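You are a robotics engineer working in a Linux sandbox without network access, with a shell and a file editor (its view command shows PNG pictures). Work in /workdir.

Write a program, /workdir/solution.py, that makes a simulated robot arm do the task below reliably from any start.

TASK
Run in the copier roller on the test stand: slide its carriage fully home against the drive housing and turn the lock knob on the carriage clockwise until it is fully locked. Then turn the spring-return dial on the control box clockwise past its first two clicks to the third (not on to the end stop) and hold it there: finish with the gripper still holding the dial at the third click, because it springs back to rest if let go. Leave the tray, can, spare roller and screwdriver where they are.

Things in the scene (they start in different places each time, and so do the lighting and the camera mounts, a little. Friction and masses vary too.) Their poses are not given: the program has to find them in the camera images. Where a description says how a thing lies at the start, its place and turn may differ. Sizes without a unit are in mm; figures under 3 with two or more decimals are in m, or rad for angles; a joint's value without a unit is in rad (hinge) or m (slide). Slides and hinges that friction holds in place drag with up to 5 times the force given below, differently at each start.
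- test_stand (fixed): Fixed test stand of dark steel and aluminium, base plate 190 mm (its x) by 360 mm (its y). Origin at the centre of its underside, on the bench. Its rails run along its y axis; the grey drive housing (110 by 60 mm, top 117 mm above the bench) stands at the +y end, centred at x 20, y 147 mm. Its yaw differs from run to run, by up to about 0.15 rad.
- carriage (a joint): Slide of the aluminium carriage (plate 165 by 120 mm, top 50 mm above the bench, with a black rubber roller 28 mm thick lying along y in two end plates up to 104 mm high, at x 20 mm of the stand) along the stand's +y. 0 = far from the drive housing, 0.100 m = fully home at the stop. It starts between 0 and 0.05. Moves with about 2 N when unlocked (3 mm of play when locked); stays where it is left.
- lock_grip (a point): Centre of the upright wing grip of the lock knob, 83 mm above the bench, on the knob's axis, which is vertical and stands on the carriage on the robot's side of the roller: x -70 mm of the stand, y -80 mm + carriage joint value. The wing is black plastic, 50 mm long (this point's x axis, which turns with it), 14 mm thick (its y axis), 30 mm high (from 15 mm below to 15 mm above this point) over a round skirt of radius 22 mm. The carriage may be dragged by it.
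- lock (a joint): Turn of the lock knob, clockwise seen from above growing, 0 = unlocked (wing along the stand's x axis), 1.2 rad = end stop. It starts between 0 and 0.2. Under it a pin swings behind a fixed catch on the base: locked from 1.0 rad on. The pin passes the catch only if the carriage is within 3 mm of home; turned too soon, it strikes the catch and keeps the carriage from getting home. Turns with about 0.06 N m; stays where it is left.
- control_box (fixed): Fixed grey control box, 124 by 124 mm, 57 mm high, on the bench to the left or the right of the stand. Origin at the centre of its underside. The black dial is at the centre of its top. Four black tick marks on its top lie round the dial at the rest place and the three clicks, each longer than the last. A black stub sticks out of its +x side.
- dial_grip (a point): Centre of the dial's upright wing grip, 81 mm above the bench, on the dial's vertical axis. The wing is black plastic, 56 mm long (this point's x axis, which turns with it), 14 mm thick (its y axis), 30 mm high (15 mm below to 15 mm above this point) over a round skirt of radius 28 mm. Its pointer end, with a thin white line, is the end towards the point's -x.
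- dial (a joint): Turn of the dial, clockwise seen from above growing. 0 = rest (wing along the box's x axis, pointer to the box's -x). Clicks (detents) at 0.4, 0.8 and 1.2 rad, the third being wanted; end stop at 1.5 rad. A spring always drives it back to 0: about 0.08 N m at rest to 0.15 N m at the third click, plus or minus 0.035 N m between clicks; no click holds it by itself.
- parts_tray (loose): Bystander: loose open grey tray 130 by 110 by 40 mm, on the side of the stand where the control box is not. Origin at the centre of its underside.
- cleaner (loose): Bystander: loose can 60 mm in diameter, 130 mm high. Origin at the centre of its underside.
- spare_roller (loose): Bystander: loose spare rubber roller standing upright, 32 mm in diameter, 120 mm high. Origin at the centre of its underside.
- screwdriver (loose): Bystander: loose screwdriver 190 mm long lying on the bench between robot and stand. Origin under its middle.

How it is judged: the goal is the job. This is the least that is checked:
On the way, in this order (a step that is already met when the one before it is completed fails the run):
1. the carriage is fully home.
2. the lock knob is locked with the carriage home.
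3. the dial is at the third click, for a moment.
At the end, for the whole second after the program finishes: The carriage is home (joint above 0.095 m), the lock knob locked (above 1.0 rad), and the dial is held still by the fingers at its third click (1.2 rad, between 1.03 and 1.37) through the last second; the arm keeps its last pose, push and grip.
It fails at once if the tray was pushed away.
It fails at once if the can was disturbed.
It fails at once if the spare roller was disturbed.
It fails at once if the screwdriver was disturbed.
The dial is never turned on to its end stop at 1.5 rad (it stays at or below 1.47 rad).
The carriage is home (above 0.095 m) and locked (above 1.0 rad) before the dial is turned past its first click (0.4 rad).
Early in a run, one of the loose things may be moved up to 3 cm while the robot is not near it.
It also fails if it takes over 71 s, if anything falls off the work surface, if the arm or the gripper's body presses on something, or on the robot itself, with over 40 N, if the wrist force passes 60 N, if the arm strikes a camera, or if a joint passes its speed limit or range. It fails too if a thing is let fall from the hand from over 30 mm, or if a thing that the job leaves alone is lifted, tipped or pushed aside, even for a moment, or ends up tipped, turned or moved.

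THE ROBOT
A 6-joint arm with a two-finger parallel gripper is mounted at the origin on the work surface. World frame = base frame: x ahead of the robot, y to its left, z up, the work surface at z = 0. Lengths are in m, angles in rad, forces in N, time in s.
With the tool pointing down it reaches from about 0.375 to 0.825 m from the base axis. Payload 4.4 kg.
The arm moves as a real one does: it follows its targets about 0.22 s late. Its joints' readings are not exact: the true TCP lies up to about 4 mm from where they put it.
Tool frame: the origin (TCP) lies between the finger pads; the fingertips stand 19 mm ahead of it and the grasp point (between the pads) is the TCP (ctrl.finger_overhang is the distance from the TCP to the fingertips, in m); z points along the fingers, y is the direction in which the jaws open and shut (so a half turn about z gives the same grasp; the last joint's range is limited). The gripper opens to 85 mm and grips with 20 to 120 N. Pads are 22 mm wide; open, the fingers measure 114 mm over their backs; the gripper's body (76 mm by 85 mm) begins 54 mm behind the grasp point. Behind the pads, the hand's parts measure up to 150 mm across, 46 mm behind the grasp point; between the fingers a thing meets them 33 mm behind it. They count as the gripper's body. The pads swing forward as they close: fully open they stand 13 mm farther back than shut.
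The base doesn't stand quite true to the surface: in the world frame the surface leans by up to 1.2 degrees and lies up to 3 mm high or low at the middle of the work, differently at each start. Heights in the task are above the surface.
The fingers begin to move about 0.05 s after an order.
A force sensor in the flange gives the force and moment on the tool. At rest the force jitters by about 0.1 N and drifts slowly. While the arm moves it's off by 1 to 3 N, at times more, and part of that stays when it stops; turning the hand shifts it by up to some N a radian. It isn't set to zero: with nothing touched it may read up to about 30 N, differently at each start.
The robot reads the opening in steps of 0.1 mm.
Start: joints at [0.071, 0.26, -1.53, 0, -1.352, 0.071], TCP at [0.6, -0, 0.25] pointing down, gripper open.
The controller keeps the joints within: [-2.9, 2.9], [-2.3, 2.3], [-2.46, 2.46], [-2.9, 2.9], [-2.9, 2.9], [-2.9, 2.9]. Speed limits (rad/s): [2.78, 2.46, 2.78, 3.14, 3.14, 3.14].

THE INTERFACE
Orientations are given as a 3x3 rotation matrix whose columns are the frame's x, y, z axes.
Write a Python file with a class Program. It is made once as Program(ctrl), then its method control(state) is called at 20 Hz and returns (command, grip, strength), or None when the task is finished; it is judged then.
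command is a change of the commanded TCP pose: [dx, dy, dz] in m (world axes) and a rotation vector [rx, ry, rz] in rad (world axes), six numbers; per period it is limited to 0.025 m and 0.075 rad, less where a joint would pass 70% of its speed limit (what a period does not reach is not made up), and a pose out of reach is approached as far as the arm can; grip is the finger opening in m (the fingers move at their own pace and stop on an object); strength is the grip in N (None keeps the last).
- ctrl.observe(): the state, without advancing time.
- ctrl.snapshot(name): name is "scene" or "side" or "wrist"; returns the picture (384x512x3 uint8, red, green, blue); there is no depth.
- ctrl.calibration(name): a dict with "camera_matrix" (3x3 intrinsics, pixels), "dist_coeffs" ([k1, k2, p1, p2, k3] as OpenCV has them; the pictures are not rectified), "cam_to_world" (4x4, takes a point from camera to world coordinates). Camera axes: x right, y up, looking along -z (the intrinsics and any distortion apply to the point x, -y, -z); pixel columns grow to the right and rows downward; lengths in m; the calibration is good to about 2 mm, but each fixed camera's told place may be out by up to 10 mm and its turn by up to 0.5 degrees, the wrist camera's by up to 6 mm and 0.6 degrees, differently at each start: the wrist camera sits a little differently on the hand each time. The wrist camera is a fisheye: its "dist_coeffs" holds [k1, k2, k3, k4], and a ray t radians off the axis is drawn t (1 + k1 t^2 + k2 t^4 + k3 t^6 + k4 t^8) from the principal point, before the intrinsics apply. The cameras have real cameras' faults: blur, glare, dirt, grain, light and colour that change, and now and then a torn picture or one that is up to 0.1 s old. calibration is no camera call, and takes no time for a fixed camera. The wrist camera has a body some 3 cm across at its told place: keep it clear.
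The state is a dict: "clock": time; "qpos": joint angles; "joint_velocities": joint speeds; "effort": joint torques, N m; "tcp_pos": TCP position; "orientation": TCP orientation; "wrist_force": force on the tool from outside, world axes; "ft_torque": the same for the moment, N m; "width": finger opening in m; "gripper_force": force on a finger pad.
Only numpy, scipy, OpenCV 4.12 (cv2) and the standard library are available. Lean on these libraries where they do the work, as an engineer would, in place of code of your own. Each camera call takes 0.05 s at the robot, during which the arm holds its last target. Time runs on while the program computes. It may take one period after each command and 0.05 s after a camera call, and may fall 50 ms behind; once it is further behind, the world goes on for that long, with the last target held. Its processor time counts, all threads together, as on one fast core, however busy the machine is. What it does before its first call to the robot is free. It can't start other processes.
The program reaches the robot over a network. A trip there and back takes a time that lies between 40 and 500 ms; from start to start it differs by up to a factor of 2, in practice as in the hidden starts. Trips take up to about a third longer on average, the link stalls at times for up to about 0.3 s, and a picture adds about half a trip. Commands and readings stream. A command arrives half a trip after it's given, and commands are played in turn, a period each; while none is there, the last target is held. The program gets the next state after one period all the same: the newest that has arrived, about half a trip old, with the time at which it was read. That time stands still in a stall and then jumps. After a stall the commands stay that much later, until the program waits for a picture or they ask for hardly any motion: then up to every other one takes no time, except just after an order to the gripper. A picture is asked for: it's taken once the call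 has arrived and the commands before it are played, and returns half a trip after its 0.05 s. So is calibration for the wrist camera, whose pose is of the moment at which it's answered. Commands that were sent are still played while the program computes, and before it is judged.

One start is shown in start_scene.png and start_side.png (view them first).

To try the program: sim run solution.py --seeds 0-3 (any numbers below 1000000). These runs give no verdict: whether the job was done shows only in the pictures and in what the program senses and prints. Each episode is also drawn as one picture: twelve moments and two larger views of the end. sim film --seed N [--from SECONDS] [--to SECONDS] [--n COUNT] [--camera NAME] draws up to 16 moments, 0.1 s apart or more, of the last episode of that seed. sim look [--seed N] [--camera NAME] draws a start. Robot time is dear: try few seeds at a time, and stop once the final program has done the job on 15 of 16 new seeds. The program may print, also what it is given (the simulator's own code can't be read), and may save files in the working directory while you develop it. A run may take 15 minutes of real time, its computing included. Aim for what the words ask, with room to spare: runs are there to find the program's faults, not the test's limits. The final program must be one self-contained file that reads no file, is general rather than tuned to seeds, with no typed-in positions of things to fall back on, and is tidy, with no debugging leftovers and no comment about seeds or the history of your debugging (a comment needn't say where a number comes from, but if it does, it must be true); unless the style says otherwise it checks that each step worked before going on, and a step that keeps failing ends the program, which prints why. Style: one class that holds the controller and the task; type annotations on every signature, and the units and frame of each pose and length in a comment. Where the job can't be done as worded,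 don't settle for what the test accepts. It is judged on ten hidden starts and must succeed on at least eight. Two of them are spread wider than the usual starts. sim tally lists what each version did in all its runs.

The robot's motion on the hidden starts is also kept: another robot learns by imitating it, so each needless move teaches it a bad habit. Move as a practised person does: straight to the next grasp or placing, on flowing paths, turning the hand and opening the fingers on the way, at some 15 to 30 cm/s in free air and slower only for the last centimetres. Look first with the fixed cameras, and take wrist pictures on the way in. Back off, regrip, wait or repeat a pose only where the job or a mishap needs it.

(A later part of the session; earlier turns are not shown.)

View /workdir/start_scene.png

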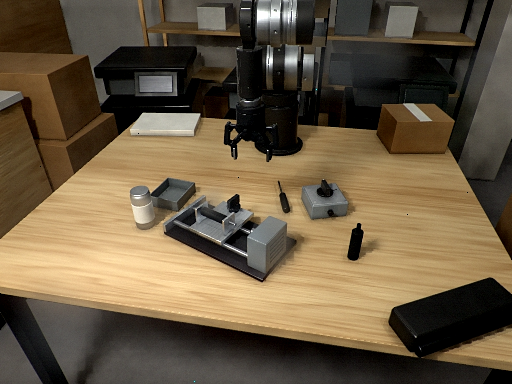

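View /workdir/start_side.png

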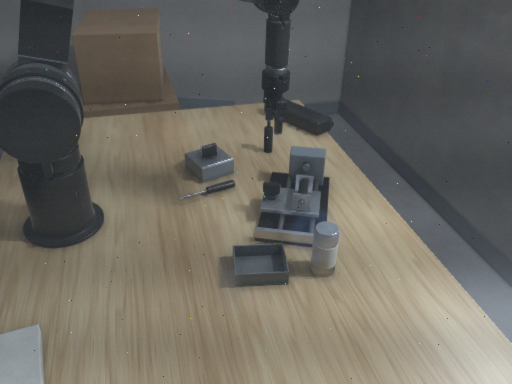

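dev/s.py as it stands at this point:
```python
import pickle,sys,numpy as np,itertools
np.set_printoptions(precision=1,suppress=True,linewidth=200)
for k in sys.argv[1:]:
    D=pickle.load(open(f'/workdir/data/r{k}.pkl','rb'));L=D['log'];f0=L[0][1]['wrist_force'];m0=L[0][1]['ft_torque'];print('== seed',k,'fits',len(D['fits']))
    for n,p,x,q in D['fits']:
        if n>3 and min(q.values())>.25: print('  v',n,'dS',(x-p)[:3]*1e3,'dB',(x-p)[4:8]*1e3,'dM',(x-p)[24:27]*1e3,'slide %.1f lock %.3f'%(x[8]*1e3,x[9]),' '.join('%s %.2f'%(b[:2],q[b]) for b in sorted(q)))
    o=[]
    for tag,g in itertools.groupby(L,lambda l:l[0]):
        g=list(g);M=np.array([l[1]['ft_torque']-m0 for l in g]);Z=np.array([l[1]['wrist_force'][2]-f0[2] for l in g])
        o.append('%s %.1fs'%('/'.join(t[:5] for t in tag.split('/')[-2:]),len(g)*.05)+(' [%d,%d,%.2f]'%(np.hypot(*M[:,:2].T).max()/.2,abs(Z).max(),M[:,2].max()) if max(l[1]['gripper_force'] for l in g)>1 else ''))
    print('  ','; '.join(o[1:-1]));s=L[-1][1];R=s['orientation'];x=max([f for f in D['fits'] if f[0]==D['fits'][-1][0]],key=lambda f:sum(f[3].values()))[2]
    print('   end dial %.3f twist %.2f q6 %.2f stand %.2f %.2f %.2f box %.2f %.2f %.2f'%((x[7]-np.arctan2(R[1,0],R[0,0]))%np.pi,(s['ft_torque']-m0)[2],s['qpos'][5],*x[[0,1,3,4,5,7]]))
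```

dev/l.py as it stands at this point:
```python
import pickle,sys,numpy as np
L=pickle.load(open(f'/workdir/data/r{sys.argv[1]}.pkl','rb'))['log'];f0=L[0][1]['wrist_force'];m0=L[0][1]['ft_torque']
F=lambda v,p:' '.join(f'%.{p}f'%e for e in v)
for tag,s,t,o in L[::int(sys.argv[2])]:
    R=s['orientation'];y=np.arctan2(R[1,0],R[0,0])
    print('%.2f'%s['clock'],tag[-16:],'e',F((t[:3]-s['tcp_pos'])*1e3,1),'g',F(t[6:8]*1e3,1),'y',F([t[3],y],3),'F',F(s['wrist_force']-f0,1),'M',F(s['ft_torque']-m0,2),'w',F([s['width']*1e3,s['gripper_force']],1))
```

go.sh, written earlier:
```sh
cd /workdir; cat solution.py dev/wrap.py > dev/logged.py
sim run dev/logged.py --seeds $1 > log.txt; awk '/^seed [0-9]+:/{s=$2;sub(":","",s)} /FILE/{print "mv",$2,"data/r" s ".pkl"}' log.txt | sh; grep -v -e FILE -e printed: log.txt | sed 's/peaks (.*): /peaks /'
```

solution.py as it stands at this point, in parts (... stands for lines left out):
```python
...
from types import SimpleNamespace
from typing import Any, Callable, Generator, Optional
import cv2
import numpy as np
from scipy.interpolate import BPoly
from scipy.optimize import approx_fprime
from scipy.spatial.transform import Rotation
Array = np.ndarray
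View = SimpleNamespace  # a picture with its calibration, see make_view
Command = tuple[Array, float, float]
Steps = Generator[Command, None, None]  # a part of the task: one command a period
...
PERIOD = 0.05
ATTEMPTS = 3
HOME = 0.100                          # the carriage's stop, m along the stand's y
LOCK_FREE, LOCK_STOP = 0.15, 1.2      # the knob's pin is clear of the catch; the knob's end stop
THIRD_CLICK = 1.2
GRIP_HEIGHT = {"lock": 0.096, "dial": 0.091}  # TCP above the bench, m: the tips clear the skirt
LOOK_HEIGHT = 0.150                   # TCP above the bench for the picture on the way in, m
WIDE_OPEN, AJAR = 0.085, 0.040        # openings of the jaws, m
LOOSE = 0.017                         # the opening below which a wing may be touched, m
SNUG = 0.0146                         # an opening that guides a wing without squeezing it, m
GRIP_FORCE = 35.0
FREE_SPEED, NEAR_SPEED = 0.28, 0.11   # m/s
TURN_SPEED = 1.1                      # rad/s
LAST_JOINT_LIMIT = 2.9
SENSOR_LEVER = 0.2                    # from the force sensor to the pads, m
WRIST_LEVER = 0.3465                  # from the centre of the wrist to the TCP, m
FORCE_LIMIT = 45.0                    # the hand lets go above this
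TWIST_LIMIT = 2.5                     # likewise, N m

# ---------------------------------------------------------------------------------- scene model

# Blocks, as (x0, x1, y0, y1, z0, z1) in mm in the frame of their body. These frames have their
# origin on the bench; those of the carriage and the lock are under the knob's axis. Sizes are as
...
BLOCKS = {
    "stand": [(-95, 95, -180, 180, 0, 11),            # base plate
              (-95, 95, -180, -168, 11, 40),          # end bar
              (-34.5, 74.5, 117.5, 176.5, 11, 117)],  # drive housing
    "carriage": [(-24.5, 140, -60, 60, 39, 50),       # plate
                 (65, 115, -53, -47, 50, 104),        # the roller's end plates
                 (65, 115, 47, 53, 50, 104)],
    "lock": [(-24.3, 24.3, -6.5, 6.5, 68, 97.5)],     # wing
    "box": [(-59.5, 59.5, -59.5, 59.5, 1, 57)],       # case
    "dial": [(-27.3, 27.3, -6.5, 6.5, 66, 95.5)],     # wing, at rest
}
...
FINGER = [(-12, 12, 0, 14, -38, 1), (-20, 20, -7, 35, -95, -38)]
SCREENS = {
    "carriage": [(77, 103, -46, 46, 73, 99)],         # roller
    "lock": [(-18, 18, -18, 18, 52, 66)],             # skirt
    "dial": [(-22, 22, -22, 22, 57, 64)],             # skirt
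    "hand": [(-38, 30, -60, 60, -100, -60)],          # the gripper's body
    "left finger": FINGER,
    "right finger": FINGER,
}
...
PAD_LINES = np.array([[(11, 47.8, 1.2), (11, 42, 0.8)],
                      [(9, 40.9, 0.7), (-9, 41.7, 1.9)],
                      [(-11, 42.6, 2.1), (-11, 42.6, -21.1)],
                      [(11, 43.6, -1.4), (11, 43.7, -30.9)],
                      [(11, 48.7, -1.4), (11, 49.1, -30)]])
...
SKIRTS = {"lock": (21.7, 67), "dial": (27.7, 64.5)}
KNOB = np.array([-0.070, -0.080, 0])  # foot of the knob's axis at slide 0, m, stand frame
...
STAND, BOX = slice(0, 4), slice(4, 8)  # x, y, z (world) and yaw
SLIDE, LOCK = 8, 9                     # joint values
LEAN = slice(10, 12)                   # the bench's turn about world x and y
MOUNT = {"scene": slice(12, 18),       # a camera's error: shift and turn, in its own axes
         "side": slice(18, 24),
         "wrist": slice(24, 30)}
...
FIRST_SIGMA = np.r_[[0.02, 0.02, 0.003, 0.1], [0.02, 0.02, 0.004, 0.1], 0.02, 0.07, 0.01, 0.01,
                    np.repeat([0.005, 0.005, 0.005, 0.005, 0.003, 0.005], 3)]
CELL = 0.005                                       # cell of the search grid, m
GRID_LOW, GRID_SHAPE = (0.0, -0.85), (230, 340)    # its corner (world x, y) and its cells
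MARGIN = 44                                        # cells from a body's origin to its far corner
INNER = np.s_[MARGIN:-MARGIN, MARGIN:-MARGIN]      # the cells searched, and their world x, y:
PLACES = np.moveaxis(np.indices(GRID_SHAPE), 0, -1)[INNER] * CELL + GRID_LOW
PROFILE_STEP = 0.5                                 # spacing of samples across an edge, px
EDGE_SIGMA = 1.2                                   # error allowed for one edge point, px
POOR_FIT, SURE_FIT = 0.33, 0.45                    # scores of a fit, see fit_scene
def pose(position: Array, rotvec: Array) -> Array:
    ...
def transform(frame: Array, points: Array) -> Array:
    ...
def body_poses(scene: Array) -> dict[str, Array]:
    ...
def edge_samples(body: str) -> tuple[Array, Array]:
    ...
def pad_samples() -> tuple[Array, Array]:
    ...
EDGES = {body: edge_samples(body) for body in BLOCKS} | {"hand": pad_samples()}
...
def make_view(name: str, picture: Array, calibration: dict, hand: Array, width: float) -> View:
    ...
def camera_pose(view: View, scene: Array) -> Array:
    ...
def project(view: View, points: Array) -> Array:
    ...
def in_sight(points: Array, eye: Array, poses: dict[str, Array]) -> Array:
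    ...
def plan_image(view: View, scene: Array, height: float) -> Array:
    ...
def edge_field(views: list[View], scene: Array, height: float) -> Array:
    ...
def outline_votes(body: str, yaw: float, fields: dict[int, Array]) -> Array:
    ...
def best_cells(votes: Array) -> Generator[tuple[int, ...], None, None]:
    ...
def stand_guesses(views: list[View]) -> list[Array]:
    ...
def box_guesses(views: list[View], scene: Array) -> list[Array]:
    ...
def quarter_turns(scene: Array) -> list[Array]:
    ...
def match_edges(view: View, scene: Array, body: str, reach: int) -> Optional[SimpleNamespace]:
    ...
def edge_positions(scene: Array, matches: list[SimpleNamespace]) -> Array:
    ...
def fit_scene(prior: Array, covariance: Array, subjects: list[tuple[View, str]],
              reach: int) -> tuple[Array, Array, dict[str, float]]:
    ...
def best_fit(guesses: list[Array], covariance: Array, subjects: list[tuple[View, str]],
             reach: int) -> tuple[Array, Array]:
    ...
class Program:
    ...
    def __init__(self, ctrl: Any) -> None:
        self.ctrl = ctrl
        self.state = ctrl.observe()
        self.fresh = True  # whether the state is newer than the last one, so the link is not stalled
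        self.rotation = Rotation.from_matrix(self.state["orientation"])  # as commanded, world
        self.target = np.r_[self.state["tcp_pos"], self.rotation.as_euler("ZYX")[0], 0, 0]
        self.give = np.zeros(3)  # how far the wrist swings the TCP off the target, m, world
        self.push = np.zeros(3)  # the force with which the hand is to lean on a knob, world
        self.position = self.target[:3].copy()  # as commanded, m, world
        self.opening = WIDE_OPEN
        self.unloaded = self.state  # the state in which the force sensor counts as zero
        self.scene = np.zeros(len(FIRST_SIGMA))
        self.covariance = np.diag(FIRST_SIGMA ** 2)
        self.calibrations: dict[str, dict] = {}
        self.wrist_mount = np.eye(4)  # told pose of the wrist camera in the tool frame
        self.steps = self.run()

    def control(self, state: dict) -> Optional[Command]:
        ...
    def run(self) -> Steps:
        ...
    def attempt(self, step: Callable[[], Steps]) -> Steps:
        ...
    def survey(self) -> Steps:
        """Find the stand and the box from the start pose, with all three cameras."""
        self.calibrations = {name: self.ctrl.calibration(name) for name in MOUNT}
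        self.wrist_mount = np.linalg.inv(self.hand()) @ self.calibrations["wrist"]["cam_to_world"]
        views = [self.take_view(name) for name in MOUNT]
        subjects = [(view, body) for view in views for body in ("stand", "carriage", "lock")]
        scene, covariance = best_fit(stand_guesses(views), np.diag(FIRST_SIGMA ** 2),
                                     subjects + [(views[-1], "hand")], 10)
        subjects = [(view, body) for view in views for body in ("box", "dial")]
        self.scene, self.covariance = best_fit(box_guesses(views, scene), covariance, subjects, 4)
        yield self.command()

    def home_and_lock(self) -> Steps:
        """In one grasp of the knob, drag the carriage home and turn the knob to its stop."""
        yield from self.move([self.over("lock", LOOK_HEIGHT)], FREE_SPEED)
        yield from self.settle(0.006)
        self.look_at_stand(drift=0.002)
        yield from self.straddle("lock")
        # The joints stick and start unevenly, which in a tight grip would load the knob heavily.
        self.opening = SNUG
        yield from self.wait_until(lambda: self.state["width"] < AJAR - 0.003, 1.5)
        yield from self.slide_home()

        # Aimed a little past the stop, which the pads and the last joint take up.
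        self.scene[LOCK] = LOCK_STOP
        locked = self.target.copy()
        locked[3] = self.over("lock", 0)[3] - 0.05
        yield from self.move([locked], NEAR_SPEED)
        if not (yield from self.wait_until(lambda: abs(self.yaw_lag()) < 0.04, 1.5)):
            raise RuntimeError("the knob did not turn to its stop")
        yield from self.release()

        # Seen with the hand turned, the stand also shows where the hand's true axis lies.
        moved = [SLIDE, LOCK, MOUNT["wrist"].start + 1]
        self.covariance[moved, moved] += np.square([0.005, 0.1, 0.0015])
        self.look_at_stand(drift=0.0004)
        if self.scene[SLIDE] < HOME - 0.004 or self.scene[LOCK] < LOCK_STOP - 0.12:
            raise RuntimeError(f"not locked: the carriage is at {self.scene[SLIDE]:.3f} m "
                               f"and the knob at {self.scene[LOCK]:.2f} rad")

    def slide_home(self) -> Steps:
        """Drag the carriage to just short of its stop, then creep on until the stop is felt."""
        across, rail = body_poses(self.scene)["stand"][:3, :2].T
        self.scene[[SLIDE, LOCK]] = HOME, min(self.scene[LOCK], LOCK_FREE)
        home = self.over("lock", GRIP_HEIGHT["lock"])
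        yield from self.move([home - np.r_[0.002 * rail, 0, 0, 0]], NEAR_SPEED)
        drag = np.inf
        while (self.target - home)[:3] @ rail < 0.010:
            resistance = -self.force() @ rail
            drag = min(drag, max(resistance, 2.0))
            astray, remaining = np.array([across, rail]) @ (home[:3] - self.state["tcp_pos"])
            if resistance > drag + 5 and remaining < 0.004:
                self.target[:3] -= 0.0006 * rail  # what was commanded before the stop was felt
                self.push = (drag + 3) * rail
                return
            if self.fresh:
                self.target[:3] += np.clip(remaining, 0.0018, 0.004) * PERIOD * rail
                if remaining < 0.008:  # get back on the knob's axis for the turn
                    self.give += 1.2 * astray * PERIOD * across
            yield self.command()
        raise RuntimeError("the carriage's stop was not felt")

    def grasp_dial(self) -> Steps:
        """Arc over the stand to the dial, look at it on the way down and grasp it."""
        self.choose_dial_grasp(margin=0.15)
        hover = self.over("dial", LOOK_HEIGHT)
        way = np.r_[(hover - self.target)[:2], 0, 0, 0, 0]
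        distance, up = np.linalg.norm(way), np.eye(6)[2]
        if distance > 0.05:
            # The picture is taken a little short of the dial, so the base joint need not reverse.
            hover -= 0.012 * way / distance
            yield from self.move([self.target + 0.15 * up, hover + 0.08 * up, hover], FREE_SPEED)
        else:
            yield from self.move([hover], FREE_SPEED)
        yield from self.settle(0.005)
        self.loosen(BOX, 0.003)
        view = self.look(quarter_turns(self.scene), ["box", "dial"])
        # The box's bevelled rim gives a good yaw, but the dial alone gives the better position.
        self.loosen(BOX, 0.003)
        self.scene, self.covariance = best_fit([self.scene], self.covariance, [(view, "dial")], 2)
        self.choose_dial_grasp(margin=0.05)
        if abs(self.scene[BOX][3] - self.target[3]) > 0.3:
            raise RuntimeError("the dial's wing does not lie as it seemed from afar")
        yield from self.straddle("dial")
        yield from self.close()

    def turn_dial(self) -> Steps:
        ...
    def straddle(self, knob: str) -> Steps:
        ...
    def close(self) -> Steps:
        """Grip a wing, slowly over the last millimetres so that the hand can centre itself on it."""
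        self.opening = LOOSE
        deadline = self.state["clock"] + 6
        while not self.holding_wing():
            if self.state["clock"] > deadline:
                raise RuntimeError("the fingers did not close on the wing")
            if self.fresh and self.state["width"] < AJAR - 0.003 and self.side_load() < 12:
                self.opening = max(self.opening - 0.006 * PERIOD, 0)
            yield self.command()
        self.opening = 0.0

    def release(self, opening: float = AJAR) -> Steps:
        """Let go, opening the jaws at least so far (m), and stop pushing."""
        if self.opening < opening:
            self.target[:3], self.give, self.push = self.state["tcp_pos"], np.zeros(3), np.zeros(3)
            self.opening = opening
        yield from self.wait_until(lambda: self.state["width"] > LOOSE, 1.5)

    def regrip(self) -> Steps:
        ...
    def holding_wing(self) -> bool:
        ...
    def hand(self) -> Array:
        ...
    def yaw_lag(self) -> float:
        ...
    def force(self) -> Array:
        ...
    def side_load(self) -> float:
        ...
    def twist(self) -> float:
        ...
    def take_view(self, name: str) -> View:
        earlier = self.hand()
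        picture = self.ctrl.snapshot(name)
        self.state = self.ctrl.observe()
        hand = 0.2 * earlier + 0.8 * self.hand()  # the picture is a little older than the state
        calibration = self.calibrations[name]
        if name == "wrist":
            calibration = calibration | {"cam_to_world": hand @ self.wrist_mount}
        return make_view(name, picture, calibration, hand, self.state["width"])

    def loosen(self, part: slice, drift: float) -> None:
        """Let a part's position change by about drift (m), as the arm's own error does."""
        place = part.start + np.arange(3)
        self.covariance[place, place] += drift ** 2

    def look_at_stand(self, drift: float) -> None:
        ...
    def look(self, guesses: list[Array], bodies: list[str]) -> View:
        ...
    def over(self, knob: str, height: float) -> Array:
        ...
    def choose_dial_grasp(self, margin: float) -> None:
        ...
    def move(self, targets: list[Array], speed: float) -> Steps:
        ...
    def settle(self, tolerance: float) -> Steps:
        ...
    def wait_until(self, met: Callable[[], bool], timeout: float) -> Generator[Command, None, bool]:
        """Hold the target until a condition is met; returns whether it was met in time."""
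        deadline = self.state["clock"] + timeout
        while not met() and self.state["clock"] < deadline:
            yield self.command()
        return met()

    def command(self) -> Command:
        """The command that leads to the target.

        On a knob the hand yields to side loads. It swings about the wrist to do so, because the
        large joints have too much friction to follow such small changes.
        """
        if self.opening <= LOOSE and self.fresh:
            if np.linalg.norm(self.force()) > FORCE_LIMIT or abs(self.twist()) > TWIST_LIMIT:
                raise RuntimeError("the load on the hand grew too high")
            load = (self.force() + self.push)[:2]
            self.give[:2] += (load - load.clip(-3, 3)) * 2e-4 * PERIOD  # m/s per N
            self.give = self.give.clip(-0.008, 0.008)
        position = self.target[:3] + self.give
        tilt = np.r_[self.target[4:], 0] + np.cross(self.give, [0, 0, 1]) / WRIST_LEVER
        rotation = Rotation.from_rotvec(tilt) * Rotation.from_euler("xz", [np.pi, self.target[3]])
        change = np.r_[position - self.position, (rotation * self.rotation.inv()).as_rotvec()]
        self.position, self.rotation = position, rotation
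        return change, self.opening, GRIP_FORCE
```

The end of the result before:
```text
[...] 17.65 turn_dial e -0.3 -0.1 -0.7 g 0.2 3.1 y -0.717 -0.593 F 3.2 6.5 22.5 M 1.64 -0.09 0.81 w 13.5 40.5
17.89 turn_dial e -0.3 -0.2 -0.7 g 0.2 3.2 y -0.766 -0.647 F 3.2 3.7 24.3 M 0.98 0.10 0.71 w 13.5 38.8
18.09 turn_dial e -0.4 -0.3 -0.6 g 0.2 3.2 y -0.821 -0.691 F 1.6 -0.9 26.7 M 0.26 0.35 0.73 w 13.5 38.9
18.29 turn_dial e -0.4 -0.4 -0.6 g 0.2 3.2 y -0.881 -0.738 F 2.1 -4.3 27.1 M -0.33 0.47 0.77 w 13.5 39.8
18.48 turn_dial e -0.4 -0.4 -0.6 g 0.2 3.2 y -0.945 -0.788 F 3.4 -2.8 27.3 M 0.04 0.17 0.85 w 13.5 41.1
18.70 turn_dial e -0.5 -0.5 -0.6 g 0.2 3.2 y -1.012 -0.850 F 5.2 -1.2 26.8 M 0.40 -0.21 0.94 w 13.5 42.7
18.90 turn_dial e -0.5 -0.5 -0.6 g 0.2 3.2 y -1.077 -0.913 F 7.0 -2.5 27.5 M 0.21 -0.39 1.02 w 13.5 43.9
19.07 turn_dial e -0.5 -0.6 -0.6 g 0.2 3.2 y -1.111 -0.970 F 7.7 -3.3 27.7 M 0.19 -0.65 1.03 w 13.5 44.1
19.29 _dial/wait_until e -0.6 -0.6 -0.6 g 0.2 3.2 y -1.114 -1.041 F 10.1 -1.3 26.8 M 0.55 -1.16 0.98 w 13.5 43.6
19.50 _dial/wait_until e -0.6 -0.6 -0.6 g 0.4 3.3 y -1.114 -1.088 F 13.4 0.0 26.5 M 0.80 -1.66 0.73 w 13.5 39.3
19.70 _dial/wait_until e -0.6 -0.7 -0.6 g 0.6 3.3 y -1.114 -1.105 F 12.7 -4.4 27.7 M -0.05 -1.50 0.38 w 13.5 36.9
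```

```bash
cd /workdir; python3 - <<'E'
s=open('solution.py').read()
def rep(a,b):
    global s
    assert s.count(a)==1,a
    s=s.replace(a,b)
def cut(a,b,t):
    global s
    i=s.index(a);j=s.index(b,i) if b else len(s);s=s[:i]+t+s[j:]
rep('        earlier = self.hand()\n','')
rep('0.2 * earlier + 0.8 * self.hand()  # the picture is a little older than the state','self.hand()')
cut('        # Seen with the hand turned','        if self.scene[SLIDE] < HOME','''        self.covariance[[SLIDE, LOCK], [SLIDE, LOCK]] += np.square([0.005, 0.1])
        self.look_at_stand()
''')
rep('self.look_at_stand(drift=0.002)','self.look_at_stand()')
cut('    def loosen','        pads = ','''    def loosen(self, part: slice) -> None:
        """Let a part's position change by a few mm, as the arm's own error does when it moves."""
        place = part.start + np.arange(3)
        self.covariance[place, place] += 0.003 ** 2

    def look_at_stand(self) -> None:
        self.loosen(STAND)
''')
s=s.replace('self.loosen(BOX, 0.003)','self.loosen(BOX)')
rep('[3] - 0.05','[3] - 0.065')
rep('FORCE_LIMIT = 45.0','FORCE_LIMIT = 50.0')
rep('''        self.push = np.zeros(3)  # the force with which the hand is to lean on a knob, world
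''','''        self.push: Optional[Array] = None  # force to keep on a knob (world); None: do not yield
''')
rep('self.state["tcp_pos"], np.zeros(3), np.zeros(3)','self.state["tcp_pos"], np.zeros(3), None')
rep('        self.opening = LOOSE\n','        self.opening, self.push = LOOSE, np.zeros(3)\n')
rep('0.002 * rail, 0','0.001 * rail, 0');rep('0.0018, 0.004)','0.002, 0.004)')
cut('    def command(self)','        position = self.target[:3] + self.give','''    def comply(self) -> None:
        """Yield to side loads by swinging about the wrist: the large joints stick too much."""
        outward = np.r_[self.position[:2], 0] / np.linalg.norm(self.position[:2])
        sideways = np.cross([0, 0, 1], outward)
        # The wrist's motors lean on their own friction; easing that off lets the joints slip sooner.
        motors = self.state["effort"][3:5] @ np.array([sideways, outward]) / WRIST_LEVER  # N, world
        load = (self.force() + self.push) * [1, 1, 0]
        velocity = 2e-4 * (load - load.clip(-2, 2) - 0.4 * motors)  # m/s, world
        self.give = np.clip(self.give + velocity * PERIOD, -0.008, 0.008)

    def command(self) -> Command:
        """The command that leads to the target, watching the load while a knob is held."""
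        if self.opening <= LOOSE and self.fresh:
            if np.linalg.norm(self.force()) > FORCE_LIMIT or abs(self.twist()) > TWIST_LIMIT:
                raise RuntimeError("the load on the hand grew too high")
            if self.push is not None:
                self.comply()
''')
open('solution.py','w').write(s)
E
cat >> dev/s.py <<'E'
    T=[l[1] for l in L if l[0].startswith('turn_dial')]
    if T:
        Y=np.unwrap([np.arctan2(s['orientation'][1,0],s['orientation'][0,0]) for s in T]);Y=Y[0]-Y;F=np.array([(s['ft_torque']-m0)@s['orientation'][:,0]/.2 for s in T]);k=(Y>.02)&(Y<.25)
        if k.sum()>3: print('   side force at grip %.0f slope %.0f N/rad'%tuple(np.polyfit(Y[k],F[k],1)[::-1]))
E
sh dev/go.sh 4-7; python3 dev/s.py 4 5 6 7
```

```text
seed 4: ran (21.97 s, 0.5 s of it while the program computed)
  peaks {'wrist_N': 27.2, 'joint_speed': 0.47}
    Done: carriage home and locked, dial held at its third click.
seed 5: ran (20.38 s, 0.54 s of it while the program computed)
  peaks {'wrist_N': 33.11, 'joint_speed': 0.33}
    Giving up: the dial's spring is not felt at the third click.
seed 6: ran (22.83 s, 0.51 s of it while the program computed)
  peaks {'wrist_N': 26.13, 'joint_speed': 0.34}
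    Done: carriage home and locked, dial held at its third click.
seed 7: ran (23.74 s, 0.83 s of it while the program computed)
  peaks {'wrist_N': 24.99, 'joint_speed': 0.42}
    Done: carriage home and locked, dial held at its third click.
seed 4 drawn, picture: /workdir/pics/film_27_4.png
seed 5 drawn, picture: /workdir/pics/film_27_5.png
seed 6 drawn, picture: /workdir/pics/film_27_6.png
seed 7 drawn, picture: /workdir/pics/film_27_7.png
4 run
== seed 4 fits 7
  v 4 dS [ 0.2 -0.6  1.2] dB [ 0.1  0.1  0.4 -0. ] dM [ 0.1 -0.   0.4] slide 24.4 lock 0.097 ca 0.59 ha 0.80 lo 0.68 st 0.54
  v 5 dS [0.7 0.4 0.4] dB [ 0.   0.2 -0.1 -0.2] dM [ 0.1 -0.   0. ] slide 100.4 lock 1.224 ca 0.40 lo 0.68 st 0.54
  v 6 dS [-0.  0. -0.] dB [-0.9  0.  -0.2 -3.1] dM [-0.  0. -0.] slide 100.4 lock 1.224 bo 0.41 di 0.61
  v 6 dS [-0. -0.  0.] dB [ 0.9 -0.2  2.2  0.7] dM [-0. -0.  0.] slide 100.4 lock 1.224 di 0.67
   home_/move 1.0s; settl/wait_ 0.4s; strad/move 0.9s; settl/wait_ 0.8s; home_/wait_ 0.3s; slide/move 1.1s [5,5,0.06]; home_/slide 1.7s [9,5,0.05]; home_/move 1.5s [15,4,0.19]; home_/wait_ 0.4s [6,0,0.23]; relea/wait_ 0.4s [7,0,0.53]; grasp/move 1.7s; settl/wait_ 0.7s; strad/move 1.0s; settl/wait_ 0.5s; grasp/close 1.1s [3,8,0.11]; turn_ 3.9s [15,25,1.10]; turn_/wait_ 0.9s [11,24,1.04]
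   end dial 1.196 twist 0.34 q6 0.79 stand 0.66 -0.05 0.14 box 0.46 -0.27 -0.04
   side force at grip -4 slope 26 N/rad
== seed 5 fits 8
  v 4 dS [1.1 0.1 0.4] dB [-0.1  0.1  0.3  0.1] dM [-0.  -0.   0.3] slide 43.2 lock 0.050 ca 0.64 ha 0.83 lo 0.65 st 0.62
  v 5 dS [-0.3  0.5  0. ] dB [ 0.   0.1  0.1 -0. ] dM [ 0.1 -0.  -0. ] slide 99.9 lock 1.216 ca 0.60 lo 0.63 st 0.66
  v 6 dS [-0. -0. -0.] dB [ 1.9 -0.4 -0.1 -3.9] dM [-0. -0.  0.] slide 99.9 lock 1.215 bo 0.42 di 0.68
  v 6 dS [-0.  -0.1  0. ] dB [ 0.2  1.3 -3.8  8.7] dM [ 0. -0.  0.] slide 99.9 lock 1.216 bo 0.65 di 0.26
  v 6 dS [-0. -0.  0.] dB [ 0.3 -0.6  2.5  1. ] dM [ 0. -0.  0.] slide 99.9 lock 1.215 di 0.73
   home_/move 0.9s; settl/wait_ 0.2s; strad/move 0.9s; settl/wait_ 0.2s; home_/wait_ 0.2s; slide/move 1.0s [7,5,-0.17]; home_/slide 1.8s [10,6,-0.20]; home_/move 1.6s [18,10,-0.08]; home_/wait_ 0.2s [12,11,-0.74]; relea/wait_ 0.2s [14,12,-0.62]; grasp/move 2.0s; settl/wait_ 0.4s; strad/move 1.0s; settl/wait_ 0.3s; grasp/close 1.8s [24,20,-0.29]; turn_ 3.7s [10,12,0.34]; turn_/wait_ 0.3s [12,8,-0.06]; relea/wait_ 0.2s [13,6,-0.45]
   end dial 1.196 twist -1.03 q6 2.48 stand 0.70 -0.04 -0.30 box 0.45 0.30 -0.64
   side force at grip -6 slope 15 N/rad
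== seed 6 fits 7
  v 4 dS [-0.8 -0.4 -0.5] dB [ 0.  -0.   0.2  0.6] dM [-0.   0.   0.2] slide 27.0 lock 0.031 ca 0.56 ha 0.74 lo 0.60 st 0.54
  v 5 dS [0.7 0.3 1.2] dB [0.  0.1 0.1 0. ] dM [ 0.  0. -0.] slide 100.6 lock 1.218 ca 0.41 lo 0.59 st 0.51
  v 6 dS [-0. -0. -0.] dB [-1.8  0.  -2.4  4.7] dM [-0.1 -0.   0. ] slide 100.6 lock 1.218 bo 0.44 di 0.52
  v 6 dS [ 0. -0.  0.] dB [ 0.7 -0.3  1.9  0.5] dM [ 0. -0.  0.] slide 100.6 lock 1.218 di 0.53
   home_/move 0.9s; settl/wait_ 0.5s; strad/move 0.9s; settl/wait_ 0.2s; home_/wait_ 0.2s; slide/move 1.1s [7,7,0.19]; home_/slide 2.1s [12,6,0.20]; home_/move 1.6s [20,3,0.31]; home_/wait_ 0.2s [12,2,0.32]; relea/wait_ 0.2s [13,1,0.46]; grasp/move 2.1s; settl/wait_ 0.4s; strad/move 1.0s; settl/wait_ 0.3s; grasp/close 1.4s [15,12,0.11]; turn_ 4.4s [25,18,1.14]; turn_/wait_ 1.7s [18,9,1.17]
   end dial 1.201 twist 0.35 q6 2.06 stand 0.61 0.00 0.36 box 0.48 0.42 -0.08
   side force at grip -13 slope 67 N/rad
== seed 7 fits 14
  v 4 dS [-0.1  0.9 -1.6] dB [ 0.6 -0.  -0.   0.2] dM [-0.  -0.2  0.4] slide 25.4 lock 0.112 ca 0.67 ha 0.76 lo 0.69 st 0.58
  v 5 dS [3.  1.1 2.1] dB [ 0.4  0.4 -0.4 -0.3] dM [ 0.2 -0.3  0.1] slide 98.5 lock 1.212 ca 0.50 lo 0.59 st 0.54
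  v 6 dS [-0. -0. -0.] dB [-1.1 -1.5 -1.5 -2.1] dM [-0.  0. -0.] slide 98.5 lock 1.212 bo 0.45 di 0.58
  v 6 dS [-0.  0. -0.] dB [-1.1 -0.9 -0.5 -3.1] dM [-0.  0. -0.] slide 98.5 lock 1.212 bo 0.46 di 0.28
  v 6 dS [-0. -0.  0.] dB [ 0.8 -0.2  2.1 -0.2] dM [-0. -0.  0.] slide 98.5 lock 1.212 di 0.60
   home_/move 1.2s; settl/wait_ 0.5s; strad/move 1.0s; settl/wait_ 0.4s; home_/wait_ 0.3s; slide/move 1.1s [8,8,0.10]; home_/slide 2.2s [15,8,0.09]; home_/move 1.5s [19,18,0.21]; home_/wait_ 0.4s [10,22,0.24]; relea/wait_ 0.4s [13,17,0.33]; grasp/move 2.6s; settl/wait_ 0.6s; strad/move 1.0s; settl/wait_ 1.0s; grasp/close 1.2s [1,2,0.03]; turn_ 3.7s [5,8,1.05]; turn_/wait_ 0.5s [4,8,1.02]
   end dial 1.192 twist 0.34 q6 0.53 stand 0.50 0.11 -0.19 box 0.57 -0.39 0.11
   side force at grip 5 slope -2 N/rad
```

```bash
cd /workdir; python3 dev/l.py 5 7; python3 dev/l.py 6 3 | tail -16;  python3 dev/l.py 7 4 | sed -n 14,52p
```

```text
0.00 attempt/survey e 0.0 0.0 0.0 g 0.0 0.0 y -0.000 -0.000 F 0.0 0.0 0.0 M 0.00 0.00 0.00 w 85.4 0.0
1.65 me_and_lock/move e 9.1 -18.6 -34.7 g 0.0 0.0 y -0.115 -0.000 F 0.1 -0.2 -0.1 M -0.00 0.00 0.00 w 85.0 0.0
1.98 me_and_lock/move e 14.5 -38.7 -81.6 g 0.0 0.0 y -0.331 -0.093 F 0.3 -0.3 1.6 M 0.01 0.01 -0.09 w 85.0 0.0
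2.27 ettle/wait_until e 5.4 -11.2 -24.4 g 0.0 0.0 y -0.344 -0.265 F 1.3 -0.5 0.1 M -0.01 -0.06 -0.23 w 85.0 0.0
2.90 ck/straddle/move e 1.1 -0.2 -12.5 g 0.0 0.0 y -0.346 -0.343 F 0.9 -0.3 0.1 M -0.03 -0.02 -0.23 w 77.3 0.0
3.28 ck/straddle/move e -1.9 0.6 -40.2 g 0.0 0.0 y -0.348 -0.345 F 0.4 -0.6 1.0 M -0.03 0.02 -0.23 w 40.0 0.0
3.63 ettle/wait_until e -0.4 0.6 -11.8 g 0.0 0.0 y -0.348 -0.348 F 0.3 -0.0 -0.6 M -0.02 0.02 -0.23 w 40.0 0.0
3.98 _lock/wait_until e -0.5 0.6 -1.1 g 0.0 0.0 y -0.348 -0.349 F 0.8 -0.5 0.9 M -0.01 0.00 -0.23 w 40.0 0.0
4.32 /slide_home/move e 2.9 10.8 -0.3 g 0.0 0.0 y -0.348 -0.349 F 2.8 1.4 2.2 M 0.40 -0.39 -0.25 w 14.6 1.3
4.68 /slide_home/move e 12.7 37.8 0.6 g 0.0 0.0 y -0.348 -0.352 F 3.2 -7.7 2.9 M -1.32 -0.32 -0.18 w 14.6 3.0
5.03 _lock/slide_home e 7.9 18.7 2.7 g 0.0 0.0 y -0.348 -0.351 F -2.0 -4.8 4.9 M -0.99 0.60 -0.23 w 14.6 3.1
5.37 _lock/slide_home e 3.1 3.9 2.8 g 0.4 -0.1 y -0.348 -0.349 F -1.6 -5.9 3.2 M -0.95 0.54 -0.22 w 14.6 2.9
5.73 _lock/slide_home e 2.8 3.0 2.8 g 1.1 -0.4 y -0.348 -0.351 F -1.7 -6.2 1.2 M -0.98 0.61 -0.23 w 14.6 2.9
6.08 _lock/slide_home e 2.6 2.5 2.8 g 1.8 -0.6 y -0.348 -0.351 F -3.1 -5.2 2.6 M -0.86 0.85 -0.23 w 14.6 2.9
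6.43 _lock/slide_home e 2.6 2.5 2.8 g 2.5 -0.8 y -0.348 -0.351 F -4.4 -4.5 3.5 M -0.79 1.03 -0.22 w 14.6 3.0
6.79 me_and_lock/move e 2.4 2.1 2.8 g 3.0 -1.0 y -0.349 -0.352 F -7.6 -9.9 7.2 M -1.72 1.74 -0.19 w 14.6 5.9
7.14 me_and_lock/move e 2.4 2.0 2.8 g 2.2 -1.1 y -0.559 -0.356 F -10.6 -14.3 9.7 M -2.52 2.24 -0.17 w 14.6 8.3
7.48 me_and_lock/move e 2.3 2.0 2.8 g 1.6 -1.4 y -0.929 -0.522 F -3.8 -15.3 6.4 M -2.78 1.13 -0.23 w 14.6 8.1
7.83 me_and_lock/move e 2.2 1.9 2.8 g 1.6 -1.3 y -1.299 -0.864 F 4.8 -6.3 2.7 M -0.98 -0.50 -0.45 w 14.6 7.8
8.10 me_and_lock/move e 1.9 1.6 2.6 g 1.8 -1.0 y -1.557 -1.153 F 7.5 -8.0 -8.1 M -1.37 -0.94 -0.58 w 14.6 8.3
8.53 _lock/wait_until e 1.5 1.6 2.7 g 2.4 -0.7 y -1.563 -1.506 F 7.6 -4.0 -0.3 M -0.40 -0.82 -0.77 w 14.6 9.7
9.12 /grasp_dial/move e -0.3 -0.6 1.2 g 0.0 0.0 y -1.563 -1.563 F 3.4 -1.6 0.5 M -0.05 -0.04 -0.96 w 40.0 0.0
9.44 /grasp_dial/move e -13.7 20.6 60.2 g 0.0 0.0 y -1.495 -1.563 F 3.5 -1.9 0.5 M -0.08 -0.06 -0.98 w 40.0 0.0
9.81 /grasp_dial/move e -51.6 84.9 77.9 g 0.0 0.0 y -1.270 -1.541 F 3.0 -2.3 -1.0 M -0.09 -0.02 -0.92 w 40.0 0.0
10.17 /grasp_dial/move e -77.2 106.2 15.2 g 0.0 0.0 y -1.014 -1.362 F 2.9 -2.0 1.5 M -0.10 -0.04 -0.95 w 40.0 0.0
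10.52 /grasp_dial/move e -77.5 107.3 -20.7 g 0.0 0.0 y -0.760 -1.115 F 1.2 -1.0 0.2 M -0.07 0.04 -0.78 w 40.0 0.0
10.86 /grasp_dial/move e -50.0 69.4 -59.7 g 0.0 0.0 y -0.632 -0.865 F 2.7 -0.5 -0.1 M -0.07 -0.04 -0.66 w 40.0 0.0
11.21 ettle/wait_until e -10.4 4.2 -30.6 g 0.0 0.0 y -0.631 -0.662 F 2.2 -0.2 0.6 M 0.01 -0.04 -0.51 w 40.0 0.0
11.86 al/straddle/move e -0.8 1.9 -2.8 g 0.0 0.0 y -0.632 -0.632 F 1.2 -0.7 0.1 M -0.03 0.00 -0.45 w 40.0 0.0
12.21 al/straddle/move e -4.4 6.4 -33.8 g 0.0 0.0 y -0.634 -0.630 F 2.6 -0.4 0.8 M -0.01 -0.06 -0.49 w 40.0 0.0
12.56 al/straddle/move e -1.1 1.6 -24.9 g 0.0 0.0 y -0.634 -0.633 F 1.2 -0.5 0.0 M -0.03 0.01 -0.45 w 40.0 0.0
12.89 ettle/wait_until e 0.4 0.9 -1.3 g 0.0 0.0 y -0.634 -0.634 F 2.1 -0.4 0.1 M -0.02 -0.04 -0.47 w 40.0 0.0
13.24 grasp_dial/close e -0.5 -0.0 -1.0 g -0.8 0.2 y -0.634 -0.634 F 1.8 -0.8 -0.2 M -0.08 -0.03 -0.47 w 25.5 0.0
13.61 grasp_dial/close e -0.4 0.1 -0.9 g -1.4 0.2 y -0.634 -0.634 F -5.0 -9.2 6.6 M -1.59 1.34 -0.37 w 15.7 5.4
13.96 grasp_dial/close e -0.3 0.2 -0.9 g -2.6 -0.8 y -0.634 -0.634 F -16.2 -19.5 19.8 M -3.57 3.50 -0.33 w 14.6 13.0
14.30 grasp_dial/close e -0.1 0.4 -0.9 g -3.3 -1.6 y -0.634 -0.634 F -7.1 -13.2 11.9 M -2.37 1.72 -0.38 w 14.5 7.8
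14.66 grasp_dial/close e 0.3 0.6 -1.0 g -3.2 -1.8 y -0.634 -0.634 F 1.1 -8.7 5.4 M -1.54 0.11 -0.36 w 13.9 8.2
15.01 turn_dial e 0.3 0.6 -1.0 g -3.0 -1.8 y -0.701 -0.635 F 1.6 -8.4 11.7 M -1.48 -0.04 -0.32 w 13.5 34.6
15.26 turn_dial e 0.3 0.6 -1.0 g -2.9 -1.7 y -0.814 -0.667 F 1.1 -7.6 11.7 M -1.34 -0.03 0.01 w 13.5 35.3
15.71 turn_dial e 0.2 0.6 -1.0 g -2.7 -1.6 y -0.940 -0.782 F 2.4 -7.5 11.4 M -1.18 -0.16 0.26 w 13.5 39.3
16.07 turn_dial e 0.2 0.6 -1.0 g -2.7 -1.4 y -1.066 -0.906 F 3.5 -6.4 11.6 M -1.00 -0.34 0.28 w 13.5 41.8
16.41 turn_dial e 0.2 0.6 -1.0 g -2.6 -1.2 y -1.192 -1.028 F 5.0 -6.0 11.2 M -0.84 -0.56 0.22 w 13.5 42.1
16.76 turn_dial e 0.2 0.6 -1.0 g -2.4 -1.0 y -1.318 -1.154 F 5.9 -6.5 11.9 M -0.76 -0.79 0.20 w 13.5 43.4
17.11 turn_dial e 0.2 0.6 -1.0 g -2.2 -0.8 y -1.444 -1.280 F 8.2 -4.8 10.6 M -0.60 -1.07 0.14 w 13.5 43.1
17.45 turn_dial e 0.2 0.6 -1.0 g -1.9 -0.7 y -1.570 -1.403 F 9.9 -5.0 9.0 M -0.59 -1.34 0.05 w 13.5 42.7
17.80 turn_dial e 0.2 0.6 -1.0 g -1.6 -0.6 y -1.696 -1.528 F 11.5 -4.8 8.7 M -0.51 -1.62 0.05 w 13.5 43.7
18.16 turn_dial e 0.1 0.5 -1.0 g -1.3 -0.5 y -1.810 -1.657 F 12.6 -5.2 9.0 M -0.53 -1.91 0.02 w 13.5 43.8
18.51 _dial/wait_until e 0.1 0.5 -1.0 g -0.9 -0.4 y -1.834 -1.777 F 15.1 -6.1 7.4 M -0.56 -2.25 -0.12 w 13.5 41.2
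18.85 lease/wait_until e -0.0 -0.0 -0.0 g 0.0 0.0 y -1.834 -1.827 F 17.3 -5.8 5.3 M -0.57 -2.71 -0.71 w 13.3 34.3
19.09 turn_dial e -0.6 -0.6 -0.6 g 0.9 0.3 y -1.138 -0.953 F 6.3 1.4 8.6 M 0.50 -0.79 0.80 w 13.5 41.0
19.23 turn_dial e -0.7 -0.6 -0.6 g 0.9 0.3 y -1.192 -0.994 F 8.5 2.2 8.0 M 0.76 -1.22 0.92 w 13.5 42.8
19.37 turn_dial e -0.7 -0.7 -0.6 g 0.9 0.2 y -1.242 -1.037 F 10.9 3.1 7.3 M 1.01 -1.68 1.03 w 13.5 44.4
19.54 turn_dial e -0.7 -0.7 -0.7 g 1.1 0.3 y -1.269 -1.097 F 14.8 4.9 5.9 M 1.38 -2.41 1.10 w 13.5 45.8
19.68 _dial/wait_until e -0.8 -0.8 -0.6 g 1.4 0.4 y -1.278 -1.147 F 14.4 3.0 6.9 M 0.97 -2.26 1.15 w 13.5 46.3
19.83 _dial/wait_until e -0.9 -0.8 -0.7 g 1.7 0.5 y -1.278 -1.200 F 17.9 4.1 5.2 M 1.27 -2.97 1.12 w 13.5 45.7
19.99 _dial/wait_until e -1.0 -0.9 -0.7 g 2.1 0.6 y -1.278 -1.243 F 16.9 2.0 5.3 M 0.77 -2.83 0.97 w 13.5 42.4
20.14 _dial/wait_until e -1.0 -0.9 -0.6 g 2.4 0.6 y -1.278 -1.266 F 20.3 2.9 3.0 M 0.91 -3.39 0.71 w 13.5 38.1
20.15 _dial/wait_until e -1.0 -0.9 -0.6 g 2.6 0.6 y -1.278 -1.267 F 20.3 3.2 3.2 M 0.91 -3.41 0.70 w 13.5 37.9
20.43 _dial/wait_until e -1.1 -1.0 -0.6 g 2.7 0.6 y -1.278 -1.278 F 12.7 -5.0 6.7 M -0.51 -1.95 0.40 w 13.5 36.4
20.58 _dial/wait_until e -1.1 -1.0 -0.6 g 2.8 0.6 y -1.278 -1.279 F 12.7 -5.1 7.0 M -0.51 -1.99 0.38 w 13.5 36.3
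20.73 _dial/wait_until e -1.1 -1.0 -0.6 g 2.8 0.6 y -1.278 -1.279 F 13.0 -5.0 6.7 M -0.50 -2.00 0.37 w 13.5 36.3
20.89 _dial/wait_until e -1.2 -1.0 -0.6 g 2.7 0.4 y -1.278 -1.280 F 8.7 -8.9 9.2 M -1.21 -1.19 0.36 w 13.5 36.6
21.03 _dial/wait_until e -1.2 -1.0 -0.6 g 2.5 0.3 y -1.278 -1.280 F 8.8 -8.9 9.0 M -1.22 -1.19 0.36 w 13.5 36.6
21.19 _dial/wait_until e -1.2 -1.0 -0.6 g 2.4 0.2 y -1.278 -1.280 F 8.9 -8.8 9.2 M -1.21 -1.19 0.36 w 13.5 36.6
21.31 _dial/wait_until e -1.2 -1.0 -0.6 g 2.2 0.1 y -1.278 -1.280 F 9.1 -9.0 9.3 M -1.22 -1.20 0.36 w 13.5 36.6
4.81 ck/straddle/move e 0.1 0.5 -26.3 g 0.0 0.0 y -0.298 -0.294 F -0.0 0.2 1.4 M -0.03 -0.01 -0.01 w 40.0 0.0
4.98 ettle/wait_until e 1.0 0.5 -9.7 g 0.0 0.0 y -0.298 -0.297 F 0.1 -0.2 0.9 M -0.04 0.01 0.00 w 40.0 0.0
5.18 ettle/wait_until e 0.8 0.3 -1.3 g 0.0 0.0 y -0.298 -0.298 F 0.0 -0.6 -0.2 M -0.02 0.01 -0.01 w 40.0 0.0
5.40 _lock/wait_until e -0.5 -0.0 -1.0 g 0.0 0.0 y -0.298 -0.298 F -0.2 -0.8 0.3 M -0.04 0.01 -0.01 w 40.0 0.0
5.62 /slide_home/move e -0.3 0.5 -0.8 g 0.0 0.0 y -0.298 -0.298 F -0.3 -0.6 0.0 M -0.04 0.01 -0.00 w 25.5 0.0
5.79 /slide_home/move e 1.6 10.8 -0.7 g 0.0 0.0 y -0.298 -0.298 F -0.4 1.5 0.7 M 0.35 0.04 0.02 w 14.6 0.9
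6.00 /slide_home/move e 5.4 30.7 -0.5 g 0.0 0.0 y -0.298 -0.299 F 0.4 -1.4 0.1 M -0.15 -0.04 -0.01 w 14.6 0.3
6.21 /slide_home/move e 10.9 46.3 1.0 g 0.0 0.0 y -0.298 -0.300 F 3.2 -8.6 4.2 M -1.49 -0.49 0.08 w 14.6 3.5
6.40 /slide_home/move e 14.6 49.5 3.3 g 0.0 0.0 y -0.298 -0.300 F 1.3 -9.4 6.4 M -1.50 -0.11 0.09 w 14.6 3.8
6.59 /slide_home/move e 11.4 34.1 3.3 g 0.0 0.0 y -0.298 -0.299 F -2.3 -8.6 8.5 M -1.37 0.56 0.06 w 14.6 4.0
6.80 _lock/slide_home e 7.7 15.1 3.3 g 0.0 0.0 y -0.298 -0.298 F -3.3 -8.5 7.8 M -1.27 0.65 0.04 w 14.6 3.8
6.98 _lock/slide_home e 6.0 6.2 3.7 g 0.3 -0.1 y -0.298 -0.297 F -2.0 -8.1 7.4 M -1.25 0.40 0.05 w 14.6 3.6
7.20 _lock/slide_home e 5.6 4.1 3.5 g 1.4 -0.3 y -0.298 -0.298 F 0.1 -8.0 0.2 M -1.28 -0.04 0.06 w 14.6 3.5
7.38 _lock/slide_home e 5.6 4.0 3.4 g 2.5 -0.5 y -0.298 -0.299 F 1.4 -8.1 -1.6 M -1.32 -0.29 0.08 w 14.6 3.4
7.62 _lock/slide_home e 5.5 3.5 3.5 g 3.6 -0.7 y -0.298 -0.300 F 0.6 -8.5 0.9 M -1.39 -0.11 0.07 w 14.6 3.6
7.81 _lock/slide_home e 5.1 3.0 3.6 g 4.7 -0.9 y -0.298 -0.301 F -5.6 -6.7 6.7 M -1.11 1.12 0.03 w 14.6 3.8
8.00 _lock/slide_home e 4.7 2.8 3.8 g 5.7 -1.1 y -0.298 -0.302 F -7.4 -7.0 5.5 M -1.08 1.35 0.03 w 14.6 3.9
8.20 _lock/slide_home e 4.0 2.7 4.0 g 6.6 -1.2 y -0.298 -0.303 F -8.0 -6.4 0.9 M -0.91 1.40 0.01 w 14.6 3.5
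8.41 _lock/slide_home e 3.2 3.0 4.2 g 7.3 -1.4 y -0.298 -0.303 F -8.9 -6.5 2.0 M -1.01 1.56 -0.00 w 14.6 3.9
8.59 _lock/slide_home e 2.7 3.5 4.4 g 7.8 -1.5 y -0.298 -0.302 F -10.9 -8.7 3.9 M -1.32 1.97 0.01 w 14.6 5.0
8.82 _lock/slide_home e 2.3 3.9 4.5 g 8.2 -1.6 y -0.298 -0.302 F -13.9 -10.5 5.5 M -1.68 2.49 0.01 w 14.6 6.4
9.01 me_and_lock/move e 1.9 3.3 4.7 g 7.2 -1.4 y -0.338 -0.302 F -15.6 -11.6 7.9 M -1.97 2.83 0.02 w 14.6 7.5
9.20 me_and_lock/move e 1.7 3.3 4.8 g 6.0 -1.4 y -0.518 -0.302 F -16.8 -12.7 10.1 M -2.21 3.04 0.02 w 14.6 8.3
9.41 me_and_lock/move e 1.7 3.3 4.8 g 5.0 -1.4 y -0.737 -0.325 F -15.2 -14.4 9.3 M -2.50 2.68 0.06 w 14.6 8.8
9.60 me_and_lock/move e 1.6 3.2 4.7 g 4.2 -1.4 y -0.957 -0.440 F -11.6 -4.6 5.1 M -0.81 2.04 0.12 w 14.6 7.8
9.77 me_and_lock/move e 1.2 3.0 4.5 g 3.7 -1.1 y -1.176 -0.599 F -9.5 4.0 -8.5 M 1.06 1.77 0.16 w 14.6 8.5
10.01 me_and_lock/move e 0.6 2.8 4.1 g 3.6 -0.5 y -1.378 -0.858 F -2.2 7.1 -15.1 M 1.44 0.42 0.18 w 14.6 8.5
10.18 me_and_lock/move e 0.2 2.6 3.8 g 3.8 -0.1 y -1.450 -1.049 F 1.1 4.3 -18.2 M 1.23 -0.38 0.18 w 14.6 8.8
10.41 _lock/wait_until e -0.3 2.2 3.4 g 4.2 0.2 y -1.451 -1.283 F 9.3 -0.9 -20.0 M 0.27 -1.75 0.22 w 14.6 10.1
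10.60 _lock/wait_until e -0.6 2.1 3.2 g 4.8 0.3 y -1.451 -1.404 F 11.7 -1.3 -21.5 M 0.28 -2.13 0.24 w 14.6 10.5
10.81 lease/wait_until e -0.1 -0.1 0.0 g 0.0 0.0 y -1.451 -1.442 F 11.3 -7.0 -13.7 M -0.78 -2.21 0.27 w 14.6 12.4
10.98 /grasp_dial/move e 0.1 -0.3 0.4 g 0.0 0.0 y -1.451 -1.449 F -0.7 -2.7 -0.1 M -0.11 0.04 0.03 w 20.5 0.0
11.37 /grasp_dial/move e 1.0 -4.4 18.0 g 0.0 0.0 y -1.443 -1.448 F -0.2 -3.5 -0.2 M -0.12 0.01 0.04 w 40.0 0.0
11.78 /grasp_dial/move e 7.9 -32.3 56.6 g 0.0 0.0 y -1.355 -1.451 F 0.0 -3.3 0.1 M -0.11 -0.01 0.04 w 40.0 0.0
11.93 /grasp_dial/move e 20.1 -79.2 81.3 g 0.0 0.0 y -1.214 -1.451 F 0.0 -3.4 -0.3 M -0.11 0.01 0.04 w 40.0 0.0
12.17 /grasp_dial/move e 34.6 -123.9 80.8 g 0.0 0.0 y -1.061 -1.428 F -1.0 -2.1 -1.5 M -0.06 0.05 0.04 w 40.0 0.0
12.38 /grasp_dial/move e 35.7 -148.8 49.3 g 0.0 0.0 y -0.905 -1.337 F -1.1 -2.0 0.4 M -0.08 0.03 0.01 w 40.0 0.0
12.57 /grasp_dial/move e 36.9 -158.5 28.2 g 0.0 0.0 y -0.747 -1.212 F -0.4 -2.3 -0.3 M -0.08 0.01 0.01 w 40.0 0.0
12.78 /grasp_dial/move e 36.9 -159.1 11.6 g 0.0 0.0 y -0.588 -1.058 F -0.2 -1.9 0.1 M -0.07 0.02 -0.00 w 40.0 0.0
```

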